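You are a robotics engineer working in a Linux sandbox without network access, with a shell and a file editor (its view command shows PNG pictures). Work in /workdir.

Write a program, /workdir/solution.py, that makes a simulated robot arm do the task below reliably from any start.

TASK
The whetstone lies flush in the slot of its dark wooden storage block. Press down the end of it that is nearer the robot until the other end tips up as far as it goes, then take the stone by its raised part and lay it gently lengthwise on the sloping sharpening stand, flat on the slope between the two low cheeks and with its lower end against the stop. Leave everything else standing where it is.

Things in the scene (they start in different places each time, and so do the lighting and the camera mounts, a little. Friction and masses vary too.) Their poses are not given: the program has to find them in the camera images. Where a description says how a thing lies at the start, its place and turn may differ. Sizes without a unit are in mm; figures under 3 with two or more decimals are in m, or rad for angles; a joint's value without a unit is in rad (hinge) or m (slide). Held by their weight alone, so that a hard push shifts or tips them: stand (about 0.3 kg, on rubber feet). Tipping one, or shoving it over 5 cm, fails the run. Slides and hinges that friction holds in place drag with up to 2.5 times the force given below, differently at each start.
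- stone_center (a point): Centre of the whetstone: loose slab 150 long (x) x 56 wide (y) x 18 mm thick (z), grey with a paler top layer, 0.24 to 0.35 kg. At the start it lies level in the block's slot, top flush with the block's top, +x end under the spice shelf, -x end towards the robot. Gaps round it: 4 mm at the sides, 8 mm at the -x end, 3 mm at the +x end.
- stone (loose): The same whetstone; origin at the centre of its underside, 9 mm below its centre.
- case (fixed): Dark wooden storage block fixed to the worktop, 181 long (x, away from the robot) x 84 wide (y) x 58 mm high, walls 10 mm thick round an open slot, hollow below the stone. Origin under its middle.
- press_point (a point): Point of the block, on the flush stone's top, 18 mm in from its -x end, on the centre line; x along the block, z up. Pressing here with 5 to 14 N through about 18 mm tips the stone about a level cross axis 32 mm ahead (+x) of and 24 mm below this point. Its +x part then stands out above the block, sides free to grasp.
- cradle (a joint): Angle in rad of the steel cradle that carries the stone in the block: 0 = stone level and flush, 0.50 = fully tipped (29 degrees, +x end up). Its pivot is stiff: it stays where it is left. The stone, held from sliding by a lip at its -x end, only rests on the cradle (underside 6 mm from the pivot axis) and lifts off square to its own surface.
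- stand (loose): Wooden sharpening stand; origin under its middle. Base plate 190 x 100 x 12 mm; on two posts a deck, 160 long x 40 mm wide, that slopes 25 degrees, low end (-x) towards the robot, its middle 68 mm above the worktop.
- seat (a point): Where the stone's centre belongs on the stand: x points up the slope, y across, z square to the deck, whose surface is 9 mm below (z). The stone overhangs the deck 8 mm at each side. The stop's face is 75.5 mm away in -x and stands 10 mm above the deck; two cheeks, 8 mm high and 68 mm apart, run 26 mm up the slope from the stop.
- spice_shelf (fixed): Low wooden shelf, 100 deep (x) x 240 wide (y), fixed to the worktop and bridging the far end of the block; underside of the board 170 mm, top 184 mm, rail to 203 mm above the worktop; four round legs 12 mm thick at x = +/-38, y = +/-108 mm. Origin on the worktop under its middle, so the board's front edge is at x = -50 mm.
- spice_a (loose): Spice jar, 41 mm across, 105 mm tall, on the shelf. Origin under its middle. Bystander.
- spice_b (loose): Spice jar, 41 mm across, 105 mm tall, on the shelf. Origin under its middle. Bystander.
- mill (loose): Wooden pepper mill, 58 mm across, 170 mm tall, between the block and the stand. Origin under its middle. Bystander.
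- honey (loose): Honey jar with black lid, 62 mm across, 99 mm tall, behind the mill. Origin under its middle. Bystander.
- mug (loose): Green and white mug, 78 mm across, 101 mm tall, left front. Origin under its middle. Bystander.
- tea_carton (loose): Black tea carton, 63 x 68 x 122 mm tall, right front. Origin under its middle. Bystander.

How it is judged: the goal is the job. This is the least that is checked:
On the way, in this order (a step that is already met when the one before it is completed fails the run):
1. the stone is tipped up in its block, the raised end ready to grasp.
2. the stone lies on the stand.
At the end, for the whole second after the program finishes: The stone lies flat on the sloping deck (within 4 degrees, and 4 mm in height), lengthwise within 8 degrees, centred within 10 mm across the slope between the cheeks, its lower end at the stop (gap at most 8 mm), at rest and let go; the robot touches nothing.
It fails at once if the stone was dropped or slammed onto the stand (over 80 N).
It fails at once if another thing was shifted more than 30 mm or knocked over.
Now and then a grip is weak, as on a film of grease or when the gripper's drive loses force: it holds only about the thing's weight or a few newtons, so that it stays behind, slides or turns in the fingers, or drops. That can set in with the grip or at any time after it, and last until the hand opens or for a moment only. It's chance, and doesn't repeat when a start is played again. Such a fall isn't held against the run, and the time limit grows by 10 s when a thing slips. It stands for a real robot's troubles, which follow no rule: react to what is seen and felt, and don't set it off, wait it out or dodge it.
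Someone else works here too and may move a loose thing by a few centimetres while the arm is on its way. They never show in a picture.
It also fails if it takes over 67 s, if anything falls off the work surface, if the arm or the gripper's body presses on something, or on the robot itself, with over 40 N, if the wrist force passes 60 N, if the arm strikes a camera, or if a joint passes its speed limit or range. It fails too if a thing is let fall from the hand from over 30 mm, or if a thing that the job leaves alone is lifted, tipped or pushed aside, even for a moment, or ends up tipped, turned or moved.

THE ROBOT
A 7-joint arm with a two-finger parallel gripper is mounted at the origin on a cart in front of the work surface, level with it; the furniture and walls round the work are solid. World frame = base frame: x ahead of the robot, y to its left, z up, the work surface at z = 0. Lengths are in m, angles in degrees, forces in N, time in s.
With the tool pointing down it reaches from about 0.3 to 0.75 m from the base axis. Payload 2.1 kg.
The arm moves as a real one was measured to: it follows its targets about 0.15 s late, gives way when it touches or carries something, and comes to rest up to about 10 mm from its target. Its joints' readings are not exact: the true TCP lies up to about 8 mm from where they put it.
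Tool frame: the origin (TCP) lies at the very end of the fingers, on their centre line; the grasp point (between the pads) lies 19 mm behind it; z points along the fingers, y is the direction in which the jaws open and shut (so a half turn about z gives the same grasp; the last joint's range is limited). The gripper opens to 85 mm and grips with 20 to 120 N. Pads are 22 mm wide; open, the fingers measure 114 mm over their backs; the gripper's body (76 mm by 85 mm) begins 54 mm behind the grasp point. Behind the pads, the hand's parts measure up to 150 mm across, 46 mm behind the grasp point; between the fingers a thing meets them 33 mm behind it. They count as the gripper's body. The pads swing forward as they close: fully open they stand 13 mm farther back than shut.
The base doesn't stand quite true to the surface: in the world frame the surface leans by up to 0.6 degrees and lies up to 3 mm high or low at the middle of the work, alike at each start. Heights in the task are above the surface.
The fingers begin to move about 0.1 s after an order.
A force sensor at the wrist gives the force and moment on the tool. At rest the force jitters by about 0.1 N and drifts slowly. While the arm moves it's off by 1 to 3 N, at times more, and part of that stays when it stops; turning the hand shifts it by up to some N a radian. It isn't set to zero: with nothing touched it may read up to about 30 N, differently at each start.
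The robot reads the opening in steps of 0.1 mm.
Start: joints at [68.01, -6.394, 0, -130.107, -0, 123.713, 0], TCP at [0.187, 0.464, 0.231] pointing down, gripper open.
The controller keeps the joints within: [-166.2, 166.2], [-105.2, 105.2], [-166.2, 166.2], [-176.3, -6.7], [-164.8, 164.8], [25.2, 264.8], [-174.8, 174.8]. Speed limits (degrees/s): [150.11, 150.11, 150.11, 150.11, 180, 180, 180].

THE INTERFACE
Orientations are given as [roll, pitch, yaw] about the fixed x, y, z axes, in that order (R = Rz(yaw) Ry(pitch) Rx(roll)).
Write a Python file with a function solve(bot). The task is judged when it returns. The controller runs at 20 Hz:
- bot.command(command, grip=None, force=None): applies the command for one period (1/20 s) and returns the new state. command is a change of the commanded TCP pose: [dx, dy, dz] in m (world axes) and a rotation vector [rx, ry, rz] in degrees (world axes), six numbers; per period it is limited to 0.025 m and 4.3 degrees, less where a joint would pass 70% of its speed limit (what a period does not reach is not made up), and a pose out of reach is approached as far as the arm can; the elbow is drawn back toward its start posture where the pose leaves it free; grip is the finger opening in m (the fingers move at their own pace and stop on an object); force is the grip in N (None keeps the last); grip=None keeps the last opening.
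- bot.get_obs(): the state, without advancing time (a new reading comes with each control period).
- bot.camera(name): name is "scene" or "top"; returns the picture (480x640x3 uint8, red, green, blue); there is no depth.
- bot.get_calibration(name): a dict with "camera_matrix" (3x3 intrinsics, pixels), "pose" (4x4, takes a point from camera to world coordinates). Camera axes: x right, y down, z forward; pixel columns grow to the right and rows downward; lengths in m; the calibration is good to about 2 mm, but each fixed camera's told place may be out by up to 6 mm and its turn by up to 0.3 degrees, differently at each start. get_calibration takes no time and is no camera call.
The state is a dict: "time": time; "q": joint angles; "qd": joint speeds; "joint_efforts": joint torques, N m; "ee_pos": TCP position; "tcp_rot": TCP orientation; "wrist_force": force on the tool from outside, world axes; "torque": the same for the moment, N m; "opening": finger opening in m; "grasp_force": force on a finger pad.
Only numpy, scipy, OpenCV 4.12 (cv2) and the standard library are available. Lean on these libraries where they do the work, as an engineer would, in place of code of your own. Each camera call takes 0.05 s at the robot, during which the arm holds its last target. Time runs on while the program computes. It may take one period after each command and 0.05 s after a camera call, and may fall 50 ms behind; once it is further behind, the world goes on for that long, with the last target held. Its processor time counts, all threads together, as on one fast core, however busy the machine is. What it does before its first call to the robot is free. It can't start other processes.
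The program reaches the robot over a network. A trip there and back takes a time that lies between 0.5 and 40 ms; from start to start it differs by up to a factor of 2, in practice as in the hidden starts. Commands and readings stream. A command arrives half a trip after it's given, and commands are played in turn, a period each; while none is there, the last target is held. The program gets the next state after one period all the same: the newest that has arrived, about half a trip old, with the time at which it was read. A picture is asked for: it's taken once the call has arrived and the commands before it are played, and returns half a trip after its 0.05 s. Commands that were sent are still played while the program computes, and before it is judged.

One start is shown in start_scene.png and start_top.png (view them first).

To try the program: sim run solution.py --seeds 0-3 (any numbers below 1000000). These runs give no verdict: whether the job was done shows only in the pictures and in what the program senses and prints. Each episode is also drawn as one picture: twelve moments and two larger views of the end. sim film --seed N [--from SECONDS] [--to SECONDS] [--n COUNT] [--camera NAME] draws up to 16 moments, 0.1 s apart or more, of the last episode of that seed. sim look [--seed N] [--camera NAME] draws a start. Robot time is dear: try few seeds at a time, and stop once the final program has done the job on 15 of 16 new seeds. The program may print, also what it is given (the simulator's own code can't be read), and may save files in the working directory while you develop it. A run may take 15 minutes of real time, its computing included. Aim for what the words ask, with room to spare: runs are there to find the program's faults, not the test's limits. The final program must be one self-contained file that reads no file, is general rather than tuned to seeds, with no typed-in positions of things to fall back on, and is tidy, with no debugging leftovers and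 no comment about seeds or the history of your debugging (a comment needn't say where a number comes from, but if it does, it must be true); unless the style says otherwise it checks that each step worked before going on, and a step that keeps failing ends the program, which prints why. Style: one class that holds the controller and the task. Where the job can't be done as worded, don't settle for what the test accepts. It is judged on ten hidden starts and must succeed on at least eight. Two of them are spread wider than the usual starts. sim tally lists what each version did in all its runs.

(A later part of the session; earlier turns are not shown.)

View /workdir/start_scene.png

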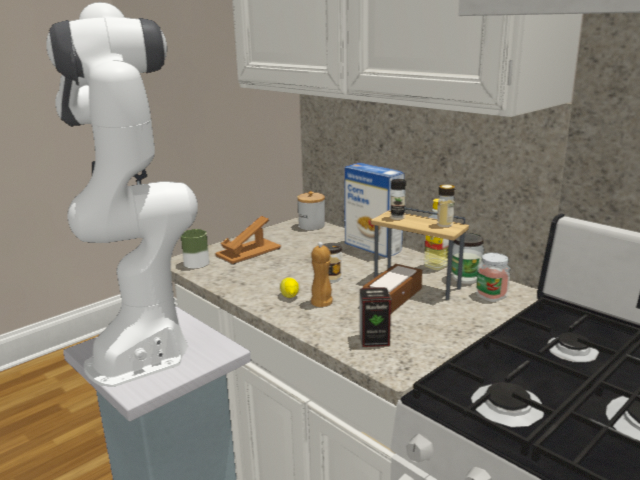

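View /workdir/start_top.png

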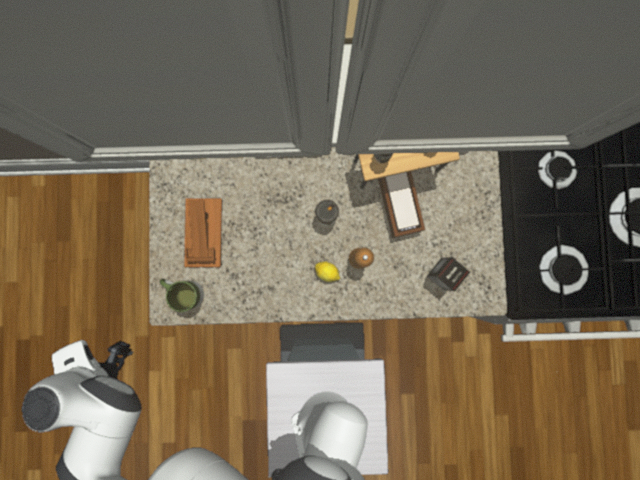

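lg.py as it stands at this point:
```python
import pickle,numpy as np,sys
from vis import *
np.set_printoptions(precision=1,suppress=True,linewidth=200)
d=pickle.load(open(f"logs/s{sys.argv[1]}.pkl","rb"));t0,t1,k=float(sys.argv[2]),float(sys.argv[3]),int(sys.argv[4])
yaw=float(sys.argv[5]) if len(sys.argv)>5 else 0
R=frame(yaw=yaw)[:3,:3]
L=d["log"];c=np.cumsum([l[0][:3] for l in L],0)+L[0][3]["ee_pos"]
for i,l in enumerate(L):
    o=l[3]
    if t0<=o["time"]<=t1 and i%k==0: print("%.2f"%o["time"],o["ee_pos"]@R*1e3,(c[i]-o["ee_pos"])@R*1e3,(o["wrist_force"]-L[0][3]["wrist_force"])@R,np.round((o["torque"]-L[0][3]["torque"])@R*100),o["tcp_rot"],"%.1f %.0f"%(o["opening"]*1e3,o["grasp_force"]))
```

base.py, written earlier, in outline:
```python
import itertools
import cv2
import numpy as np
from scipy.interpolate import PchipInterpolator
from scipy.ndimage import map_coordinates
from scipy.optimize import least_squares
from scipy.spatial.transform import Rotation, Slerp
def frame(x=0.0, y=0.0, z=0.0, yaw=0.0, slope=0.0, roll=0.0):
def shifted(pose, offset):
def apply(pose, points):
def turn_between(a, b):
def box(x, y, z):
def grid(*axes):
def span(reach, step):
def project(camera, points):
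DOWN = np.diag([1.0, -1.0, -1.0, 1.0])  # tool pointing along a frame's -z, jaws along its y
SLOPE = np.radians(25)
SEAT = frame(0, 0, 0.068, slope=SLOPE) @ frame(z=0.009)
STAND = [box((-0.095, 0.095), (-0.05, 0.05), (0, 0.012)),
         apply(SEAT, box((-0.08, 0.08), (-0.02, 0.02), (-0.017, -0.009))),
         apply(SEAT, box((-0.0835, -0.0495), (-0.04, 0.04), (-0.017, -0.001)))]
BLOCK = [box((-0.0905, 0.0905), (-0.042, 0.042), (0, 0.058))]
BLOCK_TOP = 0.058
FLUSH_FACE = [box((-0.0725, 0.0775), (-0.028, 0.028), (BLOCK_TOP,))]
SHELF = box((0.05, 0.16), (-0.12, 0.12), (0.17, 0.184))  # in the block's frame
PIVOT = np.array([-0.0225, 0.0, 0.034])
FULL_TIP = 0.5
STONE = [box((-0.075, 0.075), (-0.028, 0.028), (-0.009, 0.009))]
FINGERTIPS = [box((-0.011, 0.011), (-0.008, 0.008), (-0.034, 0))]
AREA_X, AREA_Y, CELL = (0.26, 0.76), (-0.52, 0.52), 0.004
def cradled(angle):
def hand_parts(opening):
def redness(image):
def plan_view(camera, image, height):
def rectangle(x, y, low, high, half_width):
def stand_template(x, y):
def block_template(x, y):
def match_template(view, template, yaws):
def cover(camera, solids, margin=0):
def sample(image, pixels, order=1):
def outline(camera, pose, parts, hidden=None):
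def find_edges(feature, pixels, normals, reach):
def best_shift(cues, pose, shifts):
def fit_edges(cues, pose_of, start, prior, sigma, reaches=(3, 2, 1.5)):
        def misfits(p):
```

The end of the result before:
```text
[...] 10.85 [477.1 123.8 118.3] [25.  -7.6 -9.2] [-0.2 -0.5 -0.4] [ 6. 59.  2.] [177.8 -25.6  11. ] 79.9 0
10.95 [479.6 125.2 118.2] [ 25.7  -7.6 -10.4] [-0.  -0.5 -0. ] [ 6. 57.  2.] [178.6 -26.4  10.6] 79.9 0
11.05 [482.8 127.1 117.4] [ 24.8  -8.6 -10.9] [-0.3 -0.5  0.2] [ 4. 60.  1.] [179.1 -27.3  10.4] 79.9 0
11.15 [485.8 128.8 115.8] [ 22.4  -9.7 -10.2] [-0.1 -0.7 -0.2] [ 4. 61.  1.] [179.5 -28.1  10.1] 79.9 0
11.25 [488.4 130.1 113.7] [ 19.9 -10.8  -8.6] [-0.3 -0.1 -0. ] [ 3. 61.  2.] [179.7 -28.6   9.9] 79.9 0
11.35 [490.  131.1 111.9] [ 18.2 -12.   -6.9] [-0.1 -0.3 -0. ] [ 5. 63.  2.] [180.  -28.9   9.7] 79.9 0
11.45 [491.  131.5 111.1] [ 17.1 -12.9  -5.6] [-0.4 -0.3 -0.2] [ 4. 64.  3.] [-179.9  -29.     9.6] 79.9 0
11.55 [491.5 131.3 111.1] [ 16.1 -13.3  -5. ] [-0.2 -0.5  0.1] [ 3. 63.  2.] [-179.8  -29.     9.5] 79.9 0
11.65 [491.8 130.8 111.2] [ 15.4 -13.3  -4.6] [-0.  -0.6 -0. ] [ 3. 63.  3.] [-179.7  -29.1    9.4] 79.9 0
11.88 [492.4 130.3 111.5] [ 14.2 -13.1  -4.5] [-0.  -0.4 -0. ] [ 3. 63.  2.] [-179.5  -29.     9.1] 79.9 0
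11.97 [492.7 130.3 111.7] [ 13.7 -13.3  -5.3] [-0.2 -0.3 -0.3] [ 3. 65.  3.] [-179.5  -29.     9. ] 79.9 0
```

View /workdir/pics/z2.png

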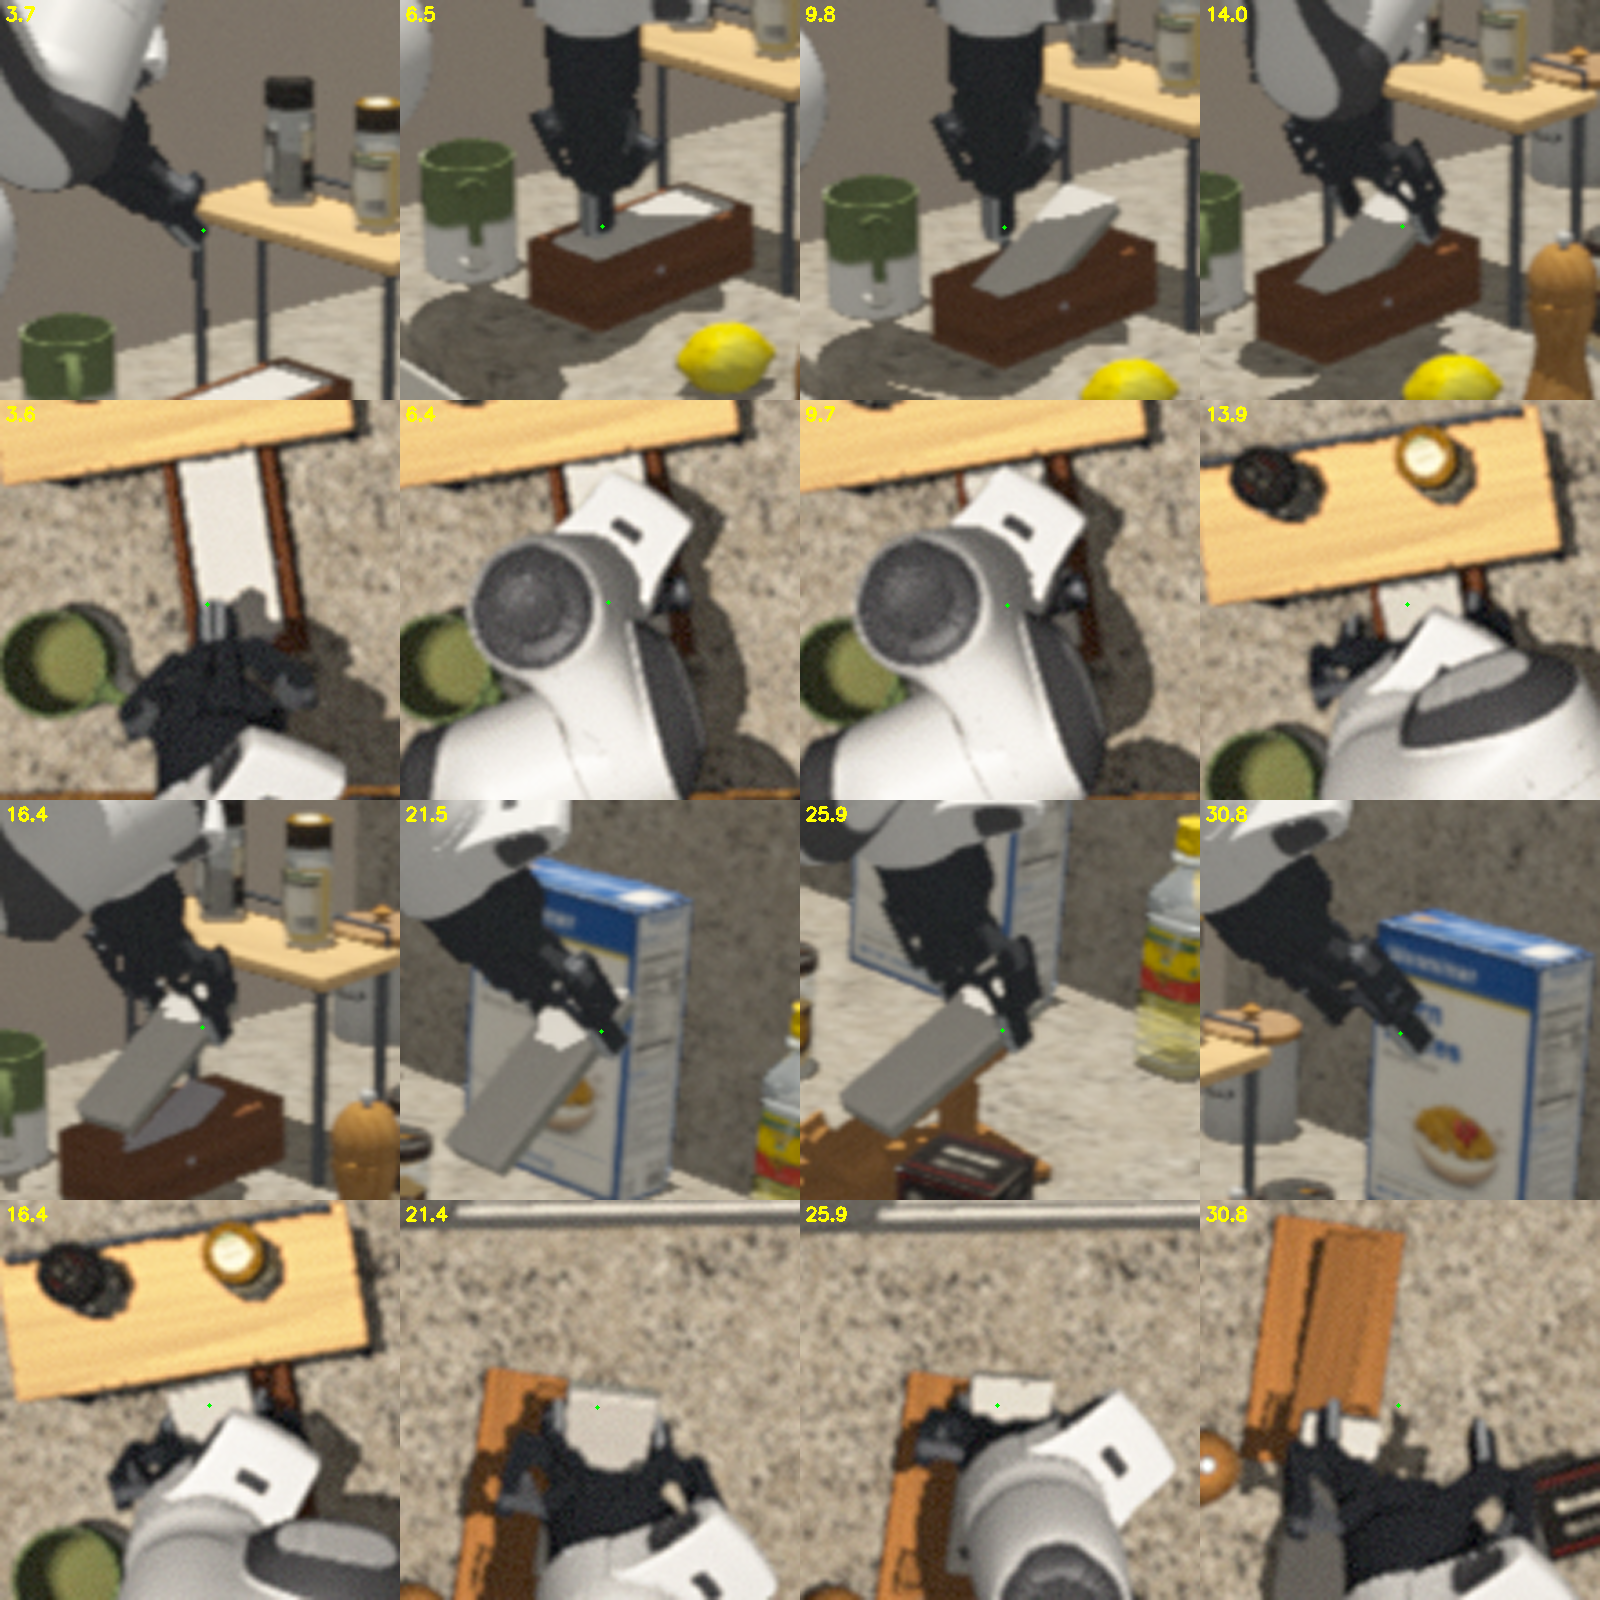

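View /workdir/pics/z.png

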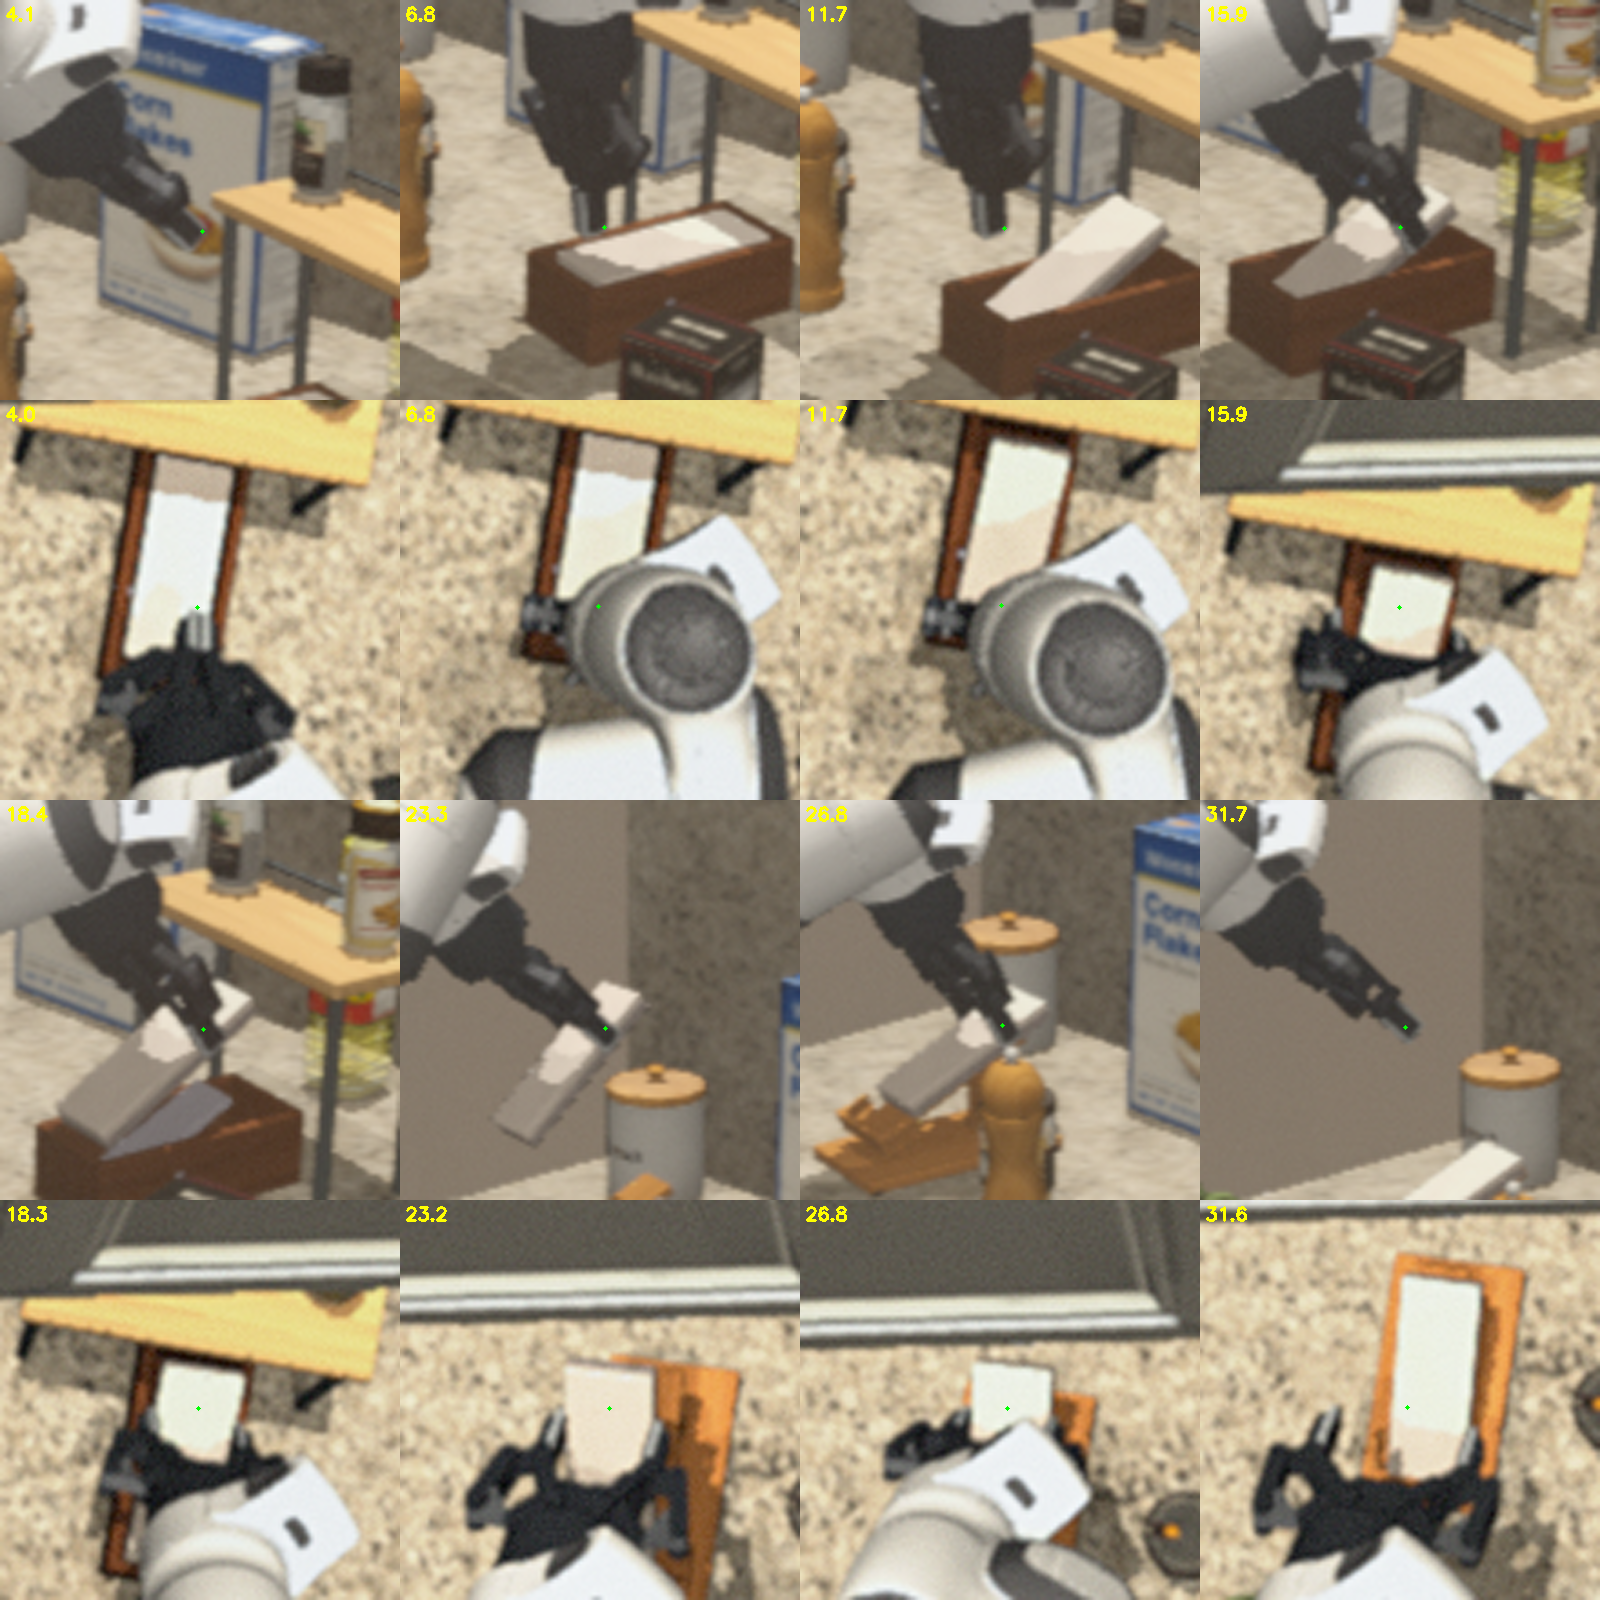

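```bash
cd /workdir; python3 lg.py 4 14 31 3 -0.19; cat > rect.py <<'E'
import pickle,cv2,numpy as np
from base import *
def rd(o):
    T=np.eye(4);T[:3,:3]=Rotation.from_euler("xyz",o["tcp_rot"],degrees=True).as_matrix();T[:3,3]=o["ee_pos"];return T
out=[]
for s,n,t,ax in((3,"top",3.6,1),(4,"top",4,1),(3,"scene",9.8,1),(4,"scene",4.1,0)):
    d=pickle.load(open(f"logs/s{s}.pkl","rb"));_,o,im=min((p for p in d["pics"] if p[0]==n),key=lambda p:abs(p[1]["time"]-t))
    T=rd(o);a=np.arange(-.1,.1,.0005);z=np.arange(.03,-.22,-.0005)
    P=np.zeros((len(z),len(a),3));P[...,2]=z[:,None];P[...,ax]=a
    uv=project(d["cal"][n],apply(T,P)).astype(np.float32)
    r=cv2.remap(im,uv,None,cv2.INTER_CUBIC);r=(255*(r/255.)**.6).astype(np.uint8)
    r[60::40,::4]=(0,255,0);r[::4,::40]=(0,255,0);out.append(r)
    print(np.round(T[:3,:3].T@(d["cal"][n]["pose"][:3,3]-T[:3,3]),2))
cv2.imwrite("pics/z.png",np.hstack(out)[...,::-1])
E
python3 rect.py
```

View /workdir/pics/z.png

```text
14.10 [607.1 -89.9 113.4] [  4.   -1.7 -33.7] [ 0.1  1.8 -0.2] [ 8. 71.  4.] [-178.2  -34.1  -13.2] 79.9 0
14.25 [605.4 -90.6 107.2] [ 10.7  -1.2 -37.5] [-0.1  1.4 -0.6] [ 9. 74.  4.] [-178.8  -33.7  -12.7] 79.9 0
14.40 [606.4 -91.9 100.2] [ 16.2   0.3 -40.7] [ 0.1  1.1 -0.2] [10. 74.  4.] [-179.2  -33.6  -12.2] 79.9 0
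14.55 [611.9 -92.9  91.8] [ 17.2   1.9 -41.2] [-0.4  1.3 -0. ] [ 6. 72.  3.] [-179.1  -33.7  -12.1] 79.9 0
14.70 [618.9 -91.1  81.9] [ 14.    0.9 -35.5] [-0.8  1.3 -1.1] [ 7. 74.  3.] [-178.7  -33.7  -12.2] 79.9 0
14.85 [624.8 -88.1  75.2] [ 10.   -2.3 -29.2] [ 0.2  1.3 -0.6] [ 8. 71.  6.] [-178.1  -33.7  -12.5] 79.9 0
15.00 [628.1 -87.7  72.6] [  7.4  -3.9 -26.5] [-0.1  1.3 -0.6] [ 6. 72.  5.] [-177.8  -33.7  -12.8] 79.9 0
15.15 [629.4 -89.3  71.5] [  5.9  -3.3 -25.5] [-0.2  1.3 -0.8] [ 5. 73.  4.] [-178.   -33.8  -12.8] 79.9 0
15.30 [630.  -89.7  71.4] [  4.7  -3.3 -25.4] [-0.1  1.7 -0.6] [ 7. 73.  4.] [-178.5  -33.8  -12.5] 79.9 0
15.45 [630.4 -90.   71.3] [  3.5  -3.5 -25.3] [-0.3  1.6 -0.2] [ 8. 73.  5.] [-179.   -33.8  -12.2] 79.9 0
15.60 [630.5 -90.   70.8] [  2.5  -3.7 -24.7] [-0.3  1.6 -0.4] [ 8. 73.  3.] [-179.2  -33.8  -12.2] 79.9 0
15.75 [630.5 -90.2  70.4] [  1.5  -3.8 -24.4] [-0.4  1.6 -0.4] [ 9. 73.  3.] [-179.2  -33.8  -12.3] 79.9 0
16.03 [630.6 -91.6  70.6] [  1.1  -2.4 -24.5] [-0.3  1.4 -0.5] [ 9. 73.  5.] [-178.9  -33.8  -12.8] 79.9 0
16.18 [630.7 -91.6  70.5] [  1.   -2.5 -24.5] [ 0.   1.  -0.5] [ 5. 67.  1.] [-178.8  -33.9  -12.9] 62.6 0
16.33 [630.7 -92.2  71.2] [  1.1  -1.9 -25.1] [-0.3  1.2 -0.2] [ 8. 88.  2.] [-178.9  -33.9  -12.9] 53.2 104
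16.48 [630.7 -92.2  71.1] [  1.   -1.8 -25. ] [-0.5  1.   0.3] [ 1. 84.  1.] [-178.9  -33.8  -13. ] 53.2 104
16.63 [630.7 -92.3  71. ] [  1.   -1.7 -25. ] [-1.   1.   0.6] [  2. 100.   3.] [-178.9  -33.8  -13.1] 53.2 104
16.92 [630.7 -92.4  71. ] [  0.7  -1.4 -24.9] [-1.3  1.   0.7] [ -1. 102.   2.] [-178.8  -33.8  -13.2] 53.2 104
17.07 [630.7 -92.5  71. ] [  0.3  -0.7 -22.2] [-0.6  0.9  0. ] [-6. 95. -0.] [-178.8  -33.8  -13.3] 53.2 104
17.22 [630.5 -92.1  71.9] [  1.5  -0.5 -14.3] [-1.1  1.1 -2.1] [  1. 127.   2.] [-178.7  -33.9  -13.3] 53.2 104
17.37 [632.6 -90.4  78.2] [-0.5 -1.9 -9. ] [-0.5  1.3 -3.2] [  9. 110.   4.] [-178.5  -34.4  -13.3] 53.2 105
17.52 [636.6 -88.9  90.3] [-6.2 -3.8 -9.3] [-0.4  1.4 -3.2] [ -5. 107.   0.] [-178.   -35.   -13.5] 53.2 105
17.67 [637.6 -88.8 102.2] [-11.1  -4.6 -10.8] [ 0.6  1.2 -3.3] [ -5. 105.   1.] [-177.4  -35.3  -13.7] 53.2 105
17.82 [635.2 -88.5 112.3] [-12.4  -5.7 -16.2] [-0.   0.8 -2.5] [  0. 106.   4.] [-176.7  -35.4  -13.8] 53.2 105
17.97 [630.3 -88.4 117.5] [ -9.   -6.4 -21.1] [-0.1  1.6 -2.7] [  3. 108.   5.] [-176.7  -35.4  -13.6] 53.2 105
18.12 [626.2 -88.7 117.4] [ -5.   -6.1 -20.9] [ 0.2  1.5 -3.2] [  1. 113.   4.] [-177.2  -35.2  -13.2] 53.2 105
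18.40 [625.3 -89.3 117.6] [ -3.9  -5.7 -21.3] [-0.1  1.3 -3.1] [  3. 109.   3.] [-177.6  -35.1  -12.9] 53.2 105
18.55 [625.2 -89.4 117.6] [ -9.2  -6.  -20.5] [ 0.   1.2 -3.1] [  3. 108.   2.] [-177.7  -35.1  -12.9] 53.2 105
18.70 [622.5 -88.7 116.9] [-23.6  -6.9 -13.6] [ 0.4  1.4 -3.3] [  5. 102.   5.] [-177.9  -35.   -12.7] 53.2 105
18.85 [611.1 -88.6 120.8] [-16.7  -7.8  -2.9] [-0.2  1.7 -4.6] [  9. 115.   6.] [-178.2  -34.9  -12.3] 53.2 105
19.00 [602.5 -91.3 135.6] [-11.2  -5.3   6. ] [-0.7  1.4 -3.5] [  4. 120.   2.] [-178.1  -35.2  -13.1] 53.2 105
19.15 [601.2 -91.3 161.9] [-11.8  -4.7   4.4] [ 0.4  1.3 -3.5] [  5. 110.   4.] [-177.6  -35.7  -13.9] 53.2 105
19.30 [600.4 -89.6 190.2] [-14.   -6.1  -1.9] [ 1.   0.9 -2.5] [  7. 104.   4.] [-177.6  -36.   -13.9] 53.2 105
19.45 [597.1 -88.8 212.9] [-14.2  -7.3  -2.8] [-1.1  1.9 -3.5] [  8. 110.   4.] [-177.8  -36.2  -13.5] 53.2 105
19.60 [592.7 -89.6 233.7] [-13.2  -6.7  -2.6] [-0.3  0.7 -2.8] [  6. 111.   4.] [-178.1  -36.1  -13.2] 53.2 105
19.75 [588.7 -90.5 254.9] [-11.   -5.8 -10.7] [-0.7  1.  -3.3] [  6. 108.   4.] [-178.2  -36.1  -13. ] 53.2 105
19.90 [584.8 -90.6 269.7] [ -6.9  -5.5 -23.2] [ 0.2  1.2 -1.9] [  7. 105.   4.] [-178.2  -36.   -12.9] 53.2 105
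20.05 [581.  -90.8 271. ] [ -3.   -5.2 -24.5] [ 0.3  1.3 -2.7] [  7. 108.   5.] [-178.3  -35.3  -12.9] 53.2 105
20.20 [578.1 -91.6 267.8] [ -0.2  -4.5 -21.3] [-0.   1.4 -3. ] [  6. 111.   4.] [-178.7  -34.3  -12.8] 53.2 105
20.48 [577.8 -92.4 267.3] [  3.3   6.1 -20.6] [-0.2  1.1 -2.9] [  4. 107.   2.] [-179.3  -34.   -12.7] 53.2 105
20.63 [579.4 -83.7 268.7] [  0.9  45.4 -19.1] [-0.4 -1.4 -3.6] [-21. 109. -14.] [-178.7  -34.3  -12.6] 53.2 105
20.78 [579.3 -38.3 277.8] [ -3.4  71.  -24.3] [-0.3 -2.2 -3.9] [-30. 108. -16.] [-177.6  -35.6  -11.2] 53.2 105
20.93 [572.5  40.7 291. ] [ -2.   57.2 -34.4] [-1.4  1.1 -2.5] [  7. 106.  11.] [-177.3  -37.3  -10.1] 53.2 105
21.08 [561.9 110.5 292.5] [  4.5  43.7 -33.7] [-0.1  3.4 -2.4] [ 18. 109.  14.] [-179.1  -38.3   -9.7] 53.2 105
21.23 [553.2 163.9 284. ] [ 11.6  37.3 -23.7] [-0.9  2.7 -3.7] [ 18. 129.   9.] [179.3 -39.  -10. ] 53.2 105
21.38 [551.6 207.7 280.9] [ 13.   31.  -19.7] [ 0.3  2.  -2.9] [ 19. 127.   9.] [179.  -40.5 -10.3] 53.2 105
21.53 [552.8 243.4 281.6] [ 11.2  22.6 -19.9] [-0.7  2.1 -3.8] [ 19. 126.   8.] [179.3 -42.1 -10.5] 53.2 105
21.68 [553.7 269.8 281.3] [  9.1  13.3 -19.4] [-0.4  2.3 -3.1] [ 17. 130.   8.] [179.6 -43.5 -10.4] 53.2 105
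21.83 [553.9 286.5 280.3] [  7.4   3.1 -18.1] [-0.8  2.5 -3.7] [ 17. 136.   9.] [179.7 -45.  -10.2] 53.2 105
21.98 [554.4 292.2 279.5] [  5.6  -2.5 -43.4] [-0.9  1.9 -2.4] [ 14. 141.   7.] [179.5 -46.4  -9.9] 53.2 105
22.13 [555.4 287.3 266.1] [  2.8   2.4 -43.1] [-0.5  1.7 -2.6] [ 10. 131.  -1.] [178.5 -47.5  -9.6] 53.2 105
22.28 [553.7 285.5 242.3] [  2.8   6.2 -20.3] [ 0.4  1.1 -5.9] [ 13. 157.   0.] [178.6 -47.3  -9.8] 53.2 105
22.43 [552.9 288.6 237.9] [  2.4   5.  -14.9] [-0.3  2.1 -3.8] [ 11. 144.   3.] [179.9 -47.1 -10.4] 53.2 105
22.58 [554.1 291.9 241. ] [  0.1   2.3 -16.9] [ 0.2  1.4 -3.4] [ 10. 139.   5.] [-179.   -47.3  -11. ] 53.2 105
22.73 [554.1 293.2 241.7] [ -1.4   0.5 -17.4] [-0.2  1.3 -3.1] [  7. 139.   4.] [-178.5  -47.2  -11.1] 53.2 105
22.88 [553.9 293.8 241.8] [ -2.6  -1.  -17.4] [-0.1  1.2 -3.3] [  7. 140.   4.] [-178.5  -47.3  -11. ] 53.2 105
23.03 [553.8 294.  241.8] [ -3.9  -2.2 -17.4] [-0.1  1.4 -3.4] [  5. 142.   4.] [-178.5  -47.3  -10.8] 53.2 105
23.18 [553.7 293.8 241.6] [ -5.1  -3.  -17.1] [-0.1  1.5 -3.5] [  5. 141.   4.] [-178.6  -47.3  -10.8] 53.2 105
23.47 [552.3 292.8 241.3] [ -3.3  -2.7 -20.2] [-0.2  1.4 -3.2] [  6. 141.   3.] [-178.6  -47.3  -10.7] 53.2 105
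23.62 [552.  291.5 240.3] [  3.8  -1.8 -40. ] [-0.3  1.9 -3.4] [ 10. 139.   7.] [-178.6  -47.2  -10.8] 53.2 105
23.77 [552.5 286.1 230.4] [ 15.2   4.4 -63.7] [-0.6  1.5 -1.6] [  7. 128.   5.] [-178.4  -45.9  -11.3] 53.2 105
23.92 [557.2 280.1 200. ] [ 24.5  13.6 -67.4] [ 0.2 -0.5 -3.6] [  3. 132.  -1.] [-179.1  -41.7  -11.3] 53.2 105
24.07 [570.1 282.1 163.9] [ 24.2  16.3 -57. ] [ 1.   1.5 -2.6] [  7. 116.   1.] [-179.8  -36.7  -10.8] 53.2 105
24.22 [584.9 289.6 132.9] [ 15.   11.8 -33.8] [ 0.8  2.  -4.4] [ 12. 103.   5.] [179.9 -32.7 -10.1] 53.2 105
24.37 [595.1 296.3 118.1] [  6.5   5.  -20.7] [ 0.7  1.7 -4.1] [13. 97.  6.] [-179.8  -31.    -9.6] 53.2 105
24.52 [599.  298.2 118.1] [  2.3   1.1 -21.7] [-0.1  1.7 -3. ] [10. 90.  6.] [-179.5  -30.9   -9.5] 53.2 105
24.67 [599.7 298.  118.6] [  0.3  -1.1 -23.5] [-0.3  1.6 -3.2] [ 7. 96.  4.] [-179.3  -30.8   -9.7] 53.2 105
24.82 [599.7 296.4 117.8] [ -1.3  -1.6 -22.8] [-0.1  1.4 -2.8] [ 8. 94.  5.] [-179.   -30.8   -9.9] 53.2 105
24.97 [599.3 293.4 116.1] [ -2.3   0.1 -21.1] [-0.3  1.  -3.3] [ 4. 96.  4.] [-178.7  -30.7  -10.2] 53.2 105
25.12 [598.7 292.1 115.1] [ -2.9   1.2 -20.1] [-0.1  1.3 -3.1] [ 4. 94.  4.] [-178.5  -30.7  -10.4] 53.2 105
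25.27 [597.6 292.8 114.6] [ -2.8   0.4 -19.6] [-0.1  1.7 -3.1] [ 5. 96.  4.] [-178.6  -30.7  -10.4] 53.2 105
25.55 [596.6 293.3 114.3] [ -2.1  -0.6 -22.2] [-0.1  1.3 -3. ] [ 7. 95.  5.] [-178.8  -30.7  -10.3] 53.2 105
25.70 [595.8 291.8 113.1] [ -1.5   0.6 -24.1] [ 0.1  1.4 -2.9] [ 6. 93.  5.] [-178.9  -30.7  -10.2] 53.2 105
25.85 [594.1 290.5 111.4] [  0.5   2.2 -25.4] [-0.   1.1 -3.2] [ 7. 96.  4.] [-179.1  -30.6  -10. ] 53.2 105
26.00 [593. 290. 110.] [  2.4   3.4 -27. ] [-0.5  1.5 -2.5] [ 7. 95.  3.] [-179.2  -30.6   -9.9] 53.2 105
26.15 [592.7 290.2 107.3] [  4.    4.  -27.2] [-0.   1.9 -2.6] [ 7. 93.  5.] [-179.2  -30.5   -9.9] 53.2 105
26.30 [592.5 290.8 104.5] [  5.5   4.2 -27.5] [-2.   0.9 -0.3] [ -2. 112.   4.] [-178.9  -30.5  -10.1] 53.2 105
26.45 [592.8 291.2 104.5] [  6.1   4.  -29.5] [-3.8 -0.1  2.4] [-18. 116.  -2.] [-178.8  -30.5  -10.3] 53.2 105
26.60 [593.  291.7 104.6] [  5.8   3.5 -29.6] [-4.2 -0.1  3.3] [-18. 121.  -2.] [-178.7  -30.6  -10.5] 53.2 106
26.88 [593.3 292.4 104.8] [  5.1   2.8 -30.2] [-4.4 -0.1  3.6] [-17. 121.  -0.] [-178.4  -30.6  -11. ] 53.2 106
27.03 [593.4 292.5 104.7] [  4.    2.5 -31.4] [-4.6 -0.1  4.2] [-15. 118.  -5.] [-178.4  -30.6  -11.1] 53.2 106
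27.18 [593.7 292.7 104.7] [  2.6   2.2 -32.7] [-4.7 -0.3  5.5] [-19. 107. -12.] [-178.4  -30.8  -11. ] 53.2 106
27.33 [593.7 292.7 104.6] [  1.5   1.8 -33.9] [-3.6 -0.2  5.8] [-13.  85. -11.] [-178.4  -30.9  -10.9] 53.2 106
27.48 [593.6 292.8 104.6] [  0.4   1.4 -35.1] [-3.2 -0.2  6.7] [ -9.  66. -12.] [-178.4  -31.   -10.8] 53.2 106
27.63 [593.5 293.  104.5] [ -0.6   0.9 -36.2] [-2.7 -0.2  7.3] [ -5.  47. -10.] [-178.4  -31.2  -10.7] 53.2 106
27.78 [593.4 293.2 104.4] [ -1.6   0.3 -37.4] [-2.1  0.   8.1] [-2. 30. -6.] [-178.4  -31.3  -10.6] 53.2 106
27.93 [592.9 293.5 104.1] [ -2.2  -0.5 -38.4] [-2.   0.4  8.9] [ 4. 25. -1.] [-178.4  -31.4  -10.5] 53.2 106
28.08 [591.9 293.9 103.6] [ -2.4  -1.5 -39.2] [-2.2  0.6  9.1] [11. 20.  3.] [-178.4  -31.5  -10.4] 53.2 106
28.23 [590.8 294.1 103. ] [ -2.5  -2.5 -39.9] [-2.2  0.9  9.8] [19. 15.  6.] [-178.4  -31.6  -10.3] 53.2 106
28.38 [589.8 294.2 102.5] [ -2.6  -3.5 -40.6] [-2.1  1.2 10.4] [28. 11.  9.] [-178.4  -31.6  -10.3] 53.2 106
28.53 [588.8 294.1 102. ] [ -2.9  -4.3 -41.4] [-2.3  1.5 10.8] [32.  6. 13.] [-178.4  -31.7  -10.4] 53.2 106
28.68 [587.5 293.9 101.3] [ -4.2  -5.2 -42. ] [-2.2  1.3 11.5] [40.  3. 14.] [-178.4  -31.7  -10.4] 53.2 106
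28.83 [585.3 293.5 100.3] [ -3.7  -5.5 -41.8] [-2.4  1.9 11.5] [47.  3. 16.] [-178.5  -31.7  -10.2] 53.2 106
28.98 [583.  293.   99.2] [ -1.4  -5.  -40.7] [-2.7  1.9 11. ] [45. 11. 17.] [-178.5  -31.7  -10.2] 53.2 106
29.27 [582.1 292.7  98.8] [ -0.5  -4.7 -40.3] [-2.9  1.7 11. ] [42. 21. 21.] [-178.4  -31.6  -10.6] 53.2 106
29.42 [580.5 290.4  94.2] [  1.1  -2.4 -35.7] [-0.2  2.   0.3] [10. 67.  5.] [-178.7  -31.3  -10.5] 63.8 0
29.57 [578.5 285.9  83.4] [  3.1   2.1 -24.9] [-0.2  1.  -1.4] [ 6. 71.  3.] [-179.5  -30.6  -10.4] 79.9 0
29.72 [578.7 286.4  82.7] [  2.9   1.6 -24.2] [ 0.   1.4 -0.4] [ 9. 65.  5.] [-179.5  -30.6  -10.4] 79.9 0
30.00 [579.8 287.1  84.5] [ -0.7   1.5 -25.8] [-0.1  1.2 -0.4] [ 7. 66.  4.] [-179.5  -30.7  -10.4] 79.9 0
30.15 [579.3 287.7  84.9] [ -8.7   1.7 -17.7] [-0.   1.3 -0.5] [ 7. 64.  3.] [-179.5  -30.8  -10.2] 79.9 0
30.30 [575.9 290.3  87.8] [-17.4  -2.6   6.6] [ 0.1  1.8 -1.6] [ 9. 71.  4.] [-179.5  -31.5   -9.5] 79.9 0
30.45 [571.4 292.4 107.2] [-28.2  -7.5  20.7] [ 1.5  1.2 -2.1] [ 7. 75.  4.] [-179.4  -34.    -9.3] 79.9 0
30.60 [560.5 295.2 143.7] [-35.5 -14.7  16.9] [1.2 1.3 0.2] [ 6. 76.  4.] [-179.   -37.6   -9.4] 79.9 0
30.75 [545.4 296.1 177.3] [-41.2 -22.5  14.9] [-0.7  1.1  1.1] [ 6. 83.  6.] [-178.1  -40.4   -9.7] 79.9 0
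30.90 [533.4 290.1 199.1] [-52.4 -23.2  23.5] [-0.6  1.2  0.1] [ 6. 82.  5.] [-178.2  -42.1  -10.2] 79.9 0
[ 0.87  0.18 -0.9 ]
[ 0.77 -0.18 -0.95]
[-1.13  1.13 -0.59]
[-0.21  1.1  -0.94]
```

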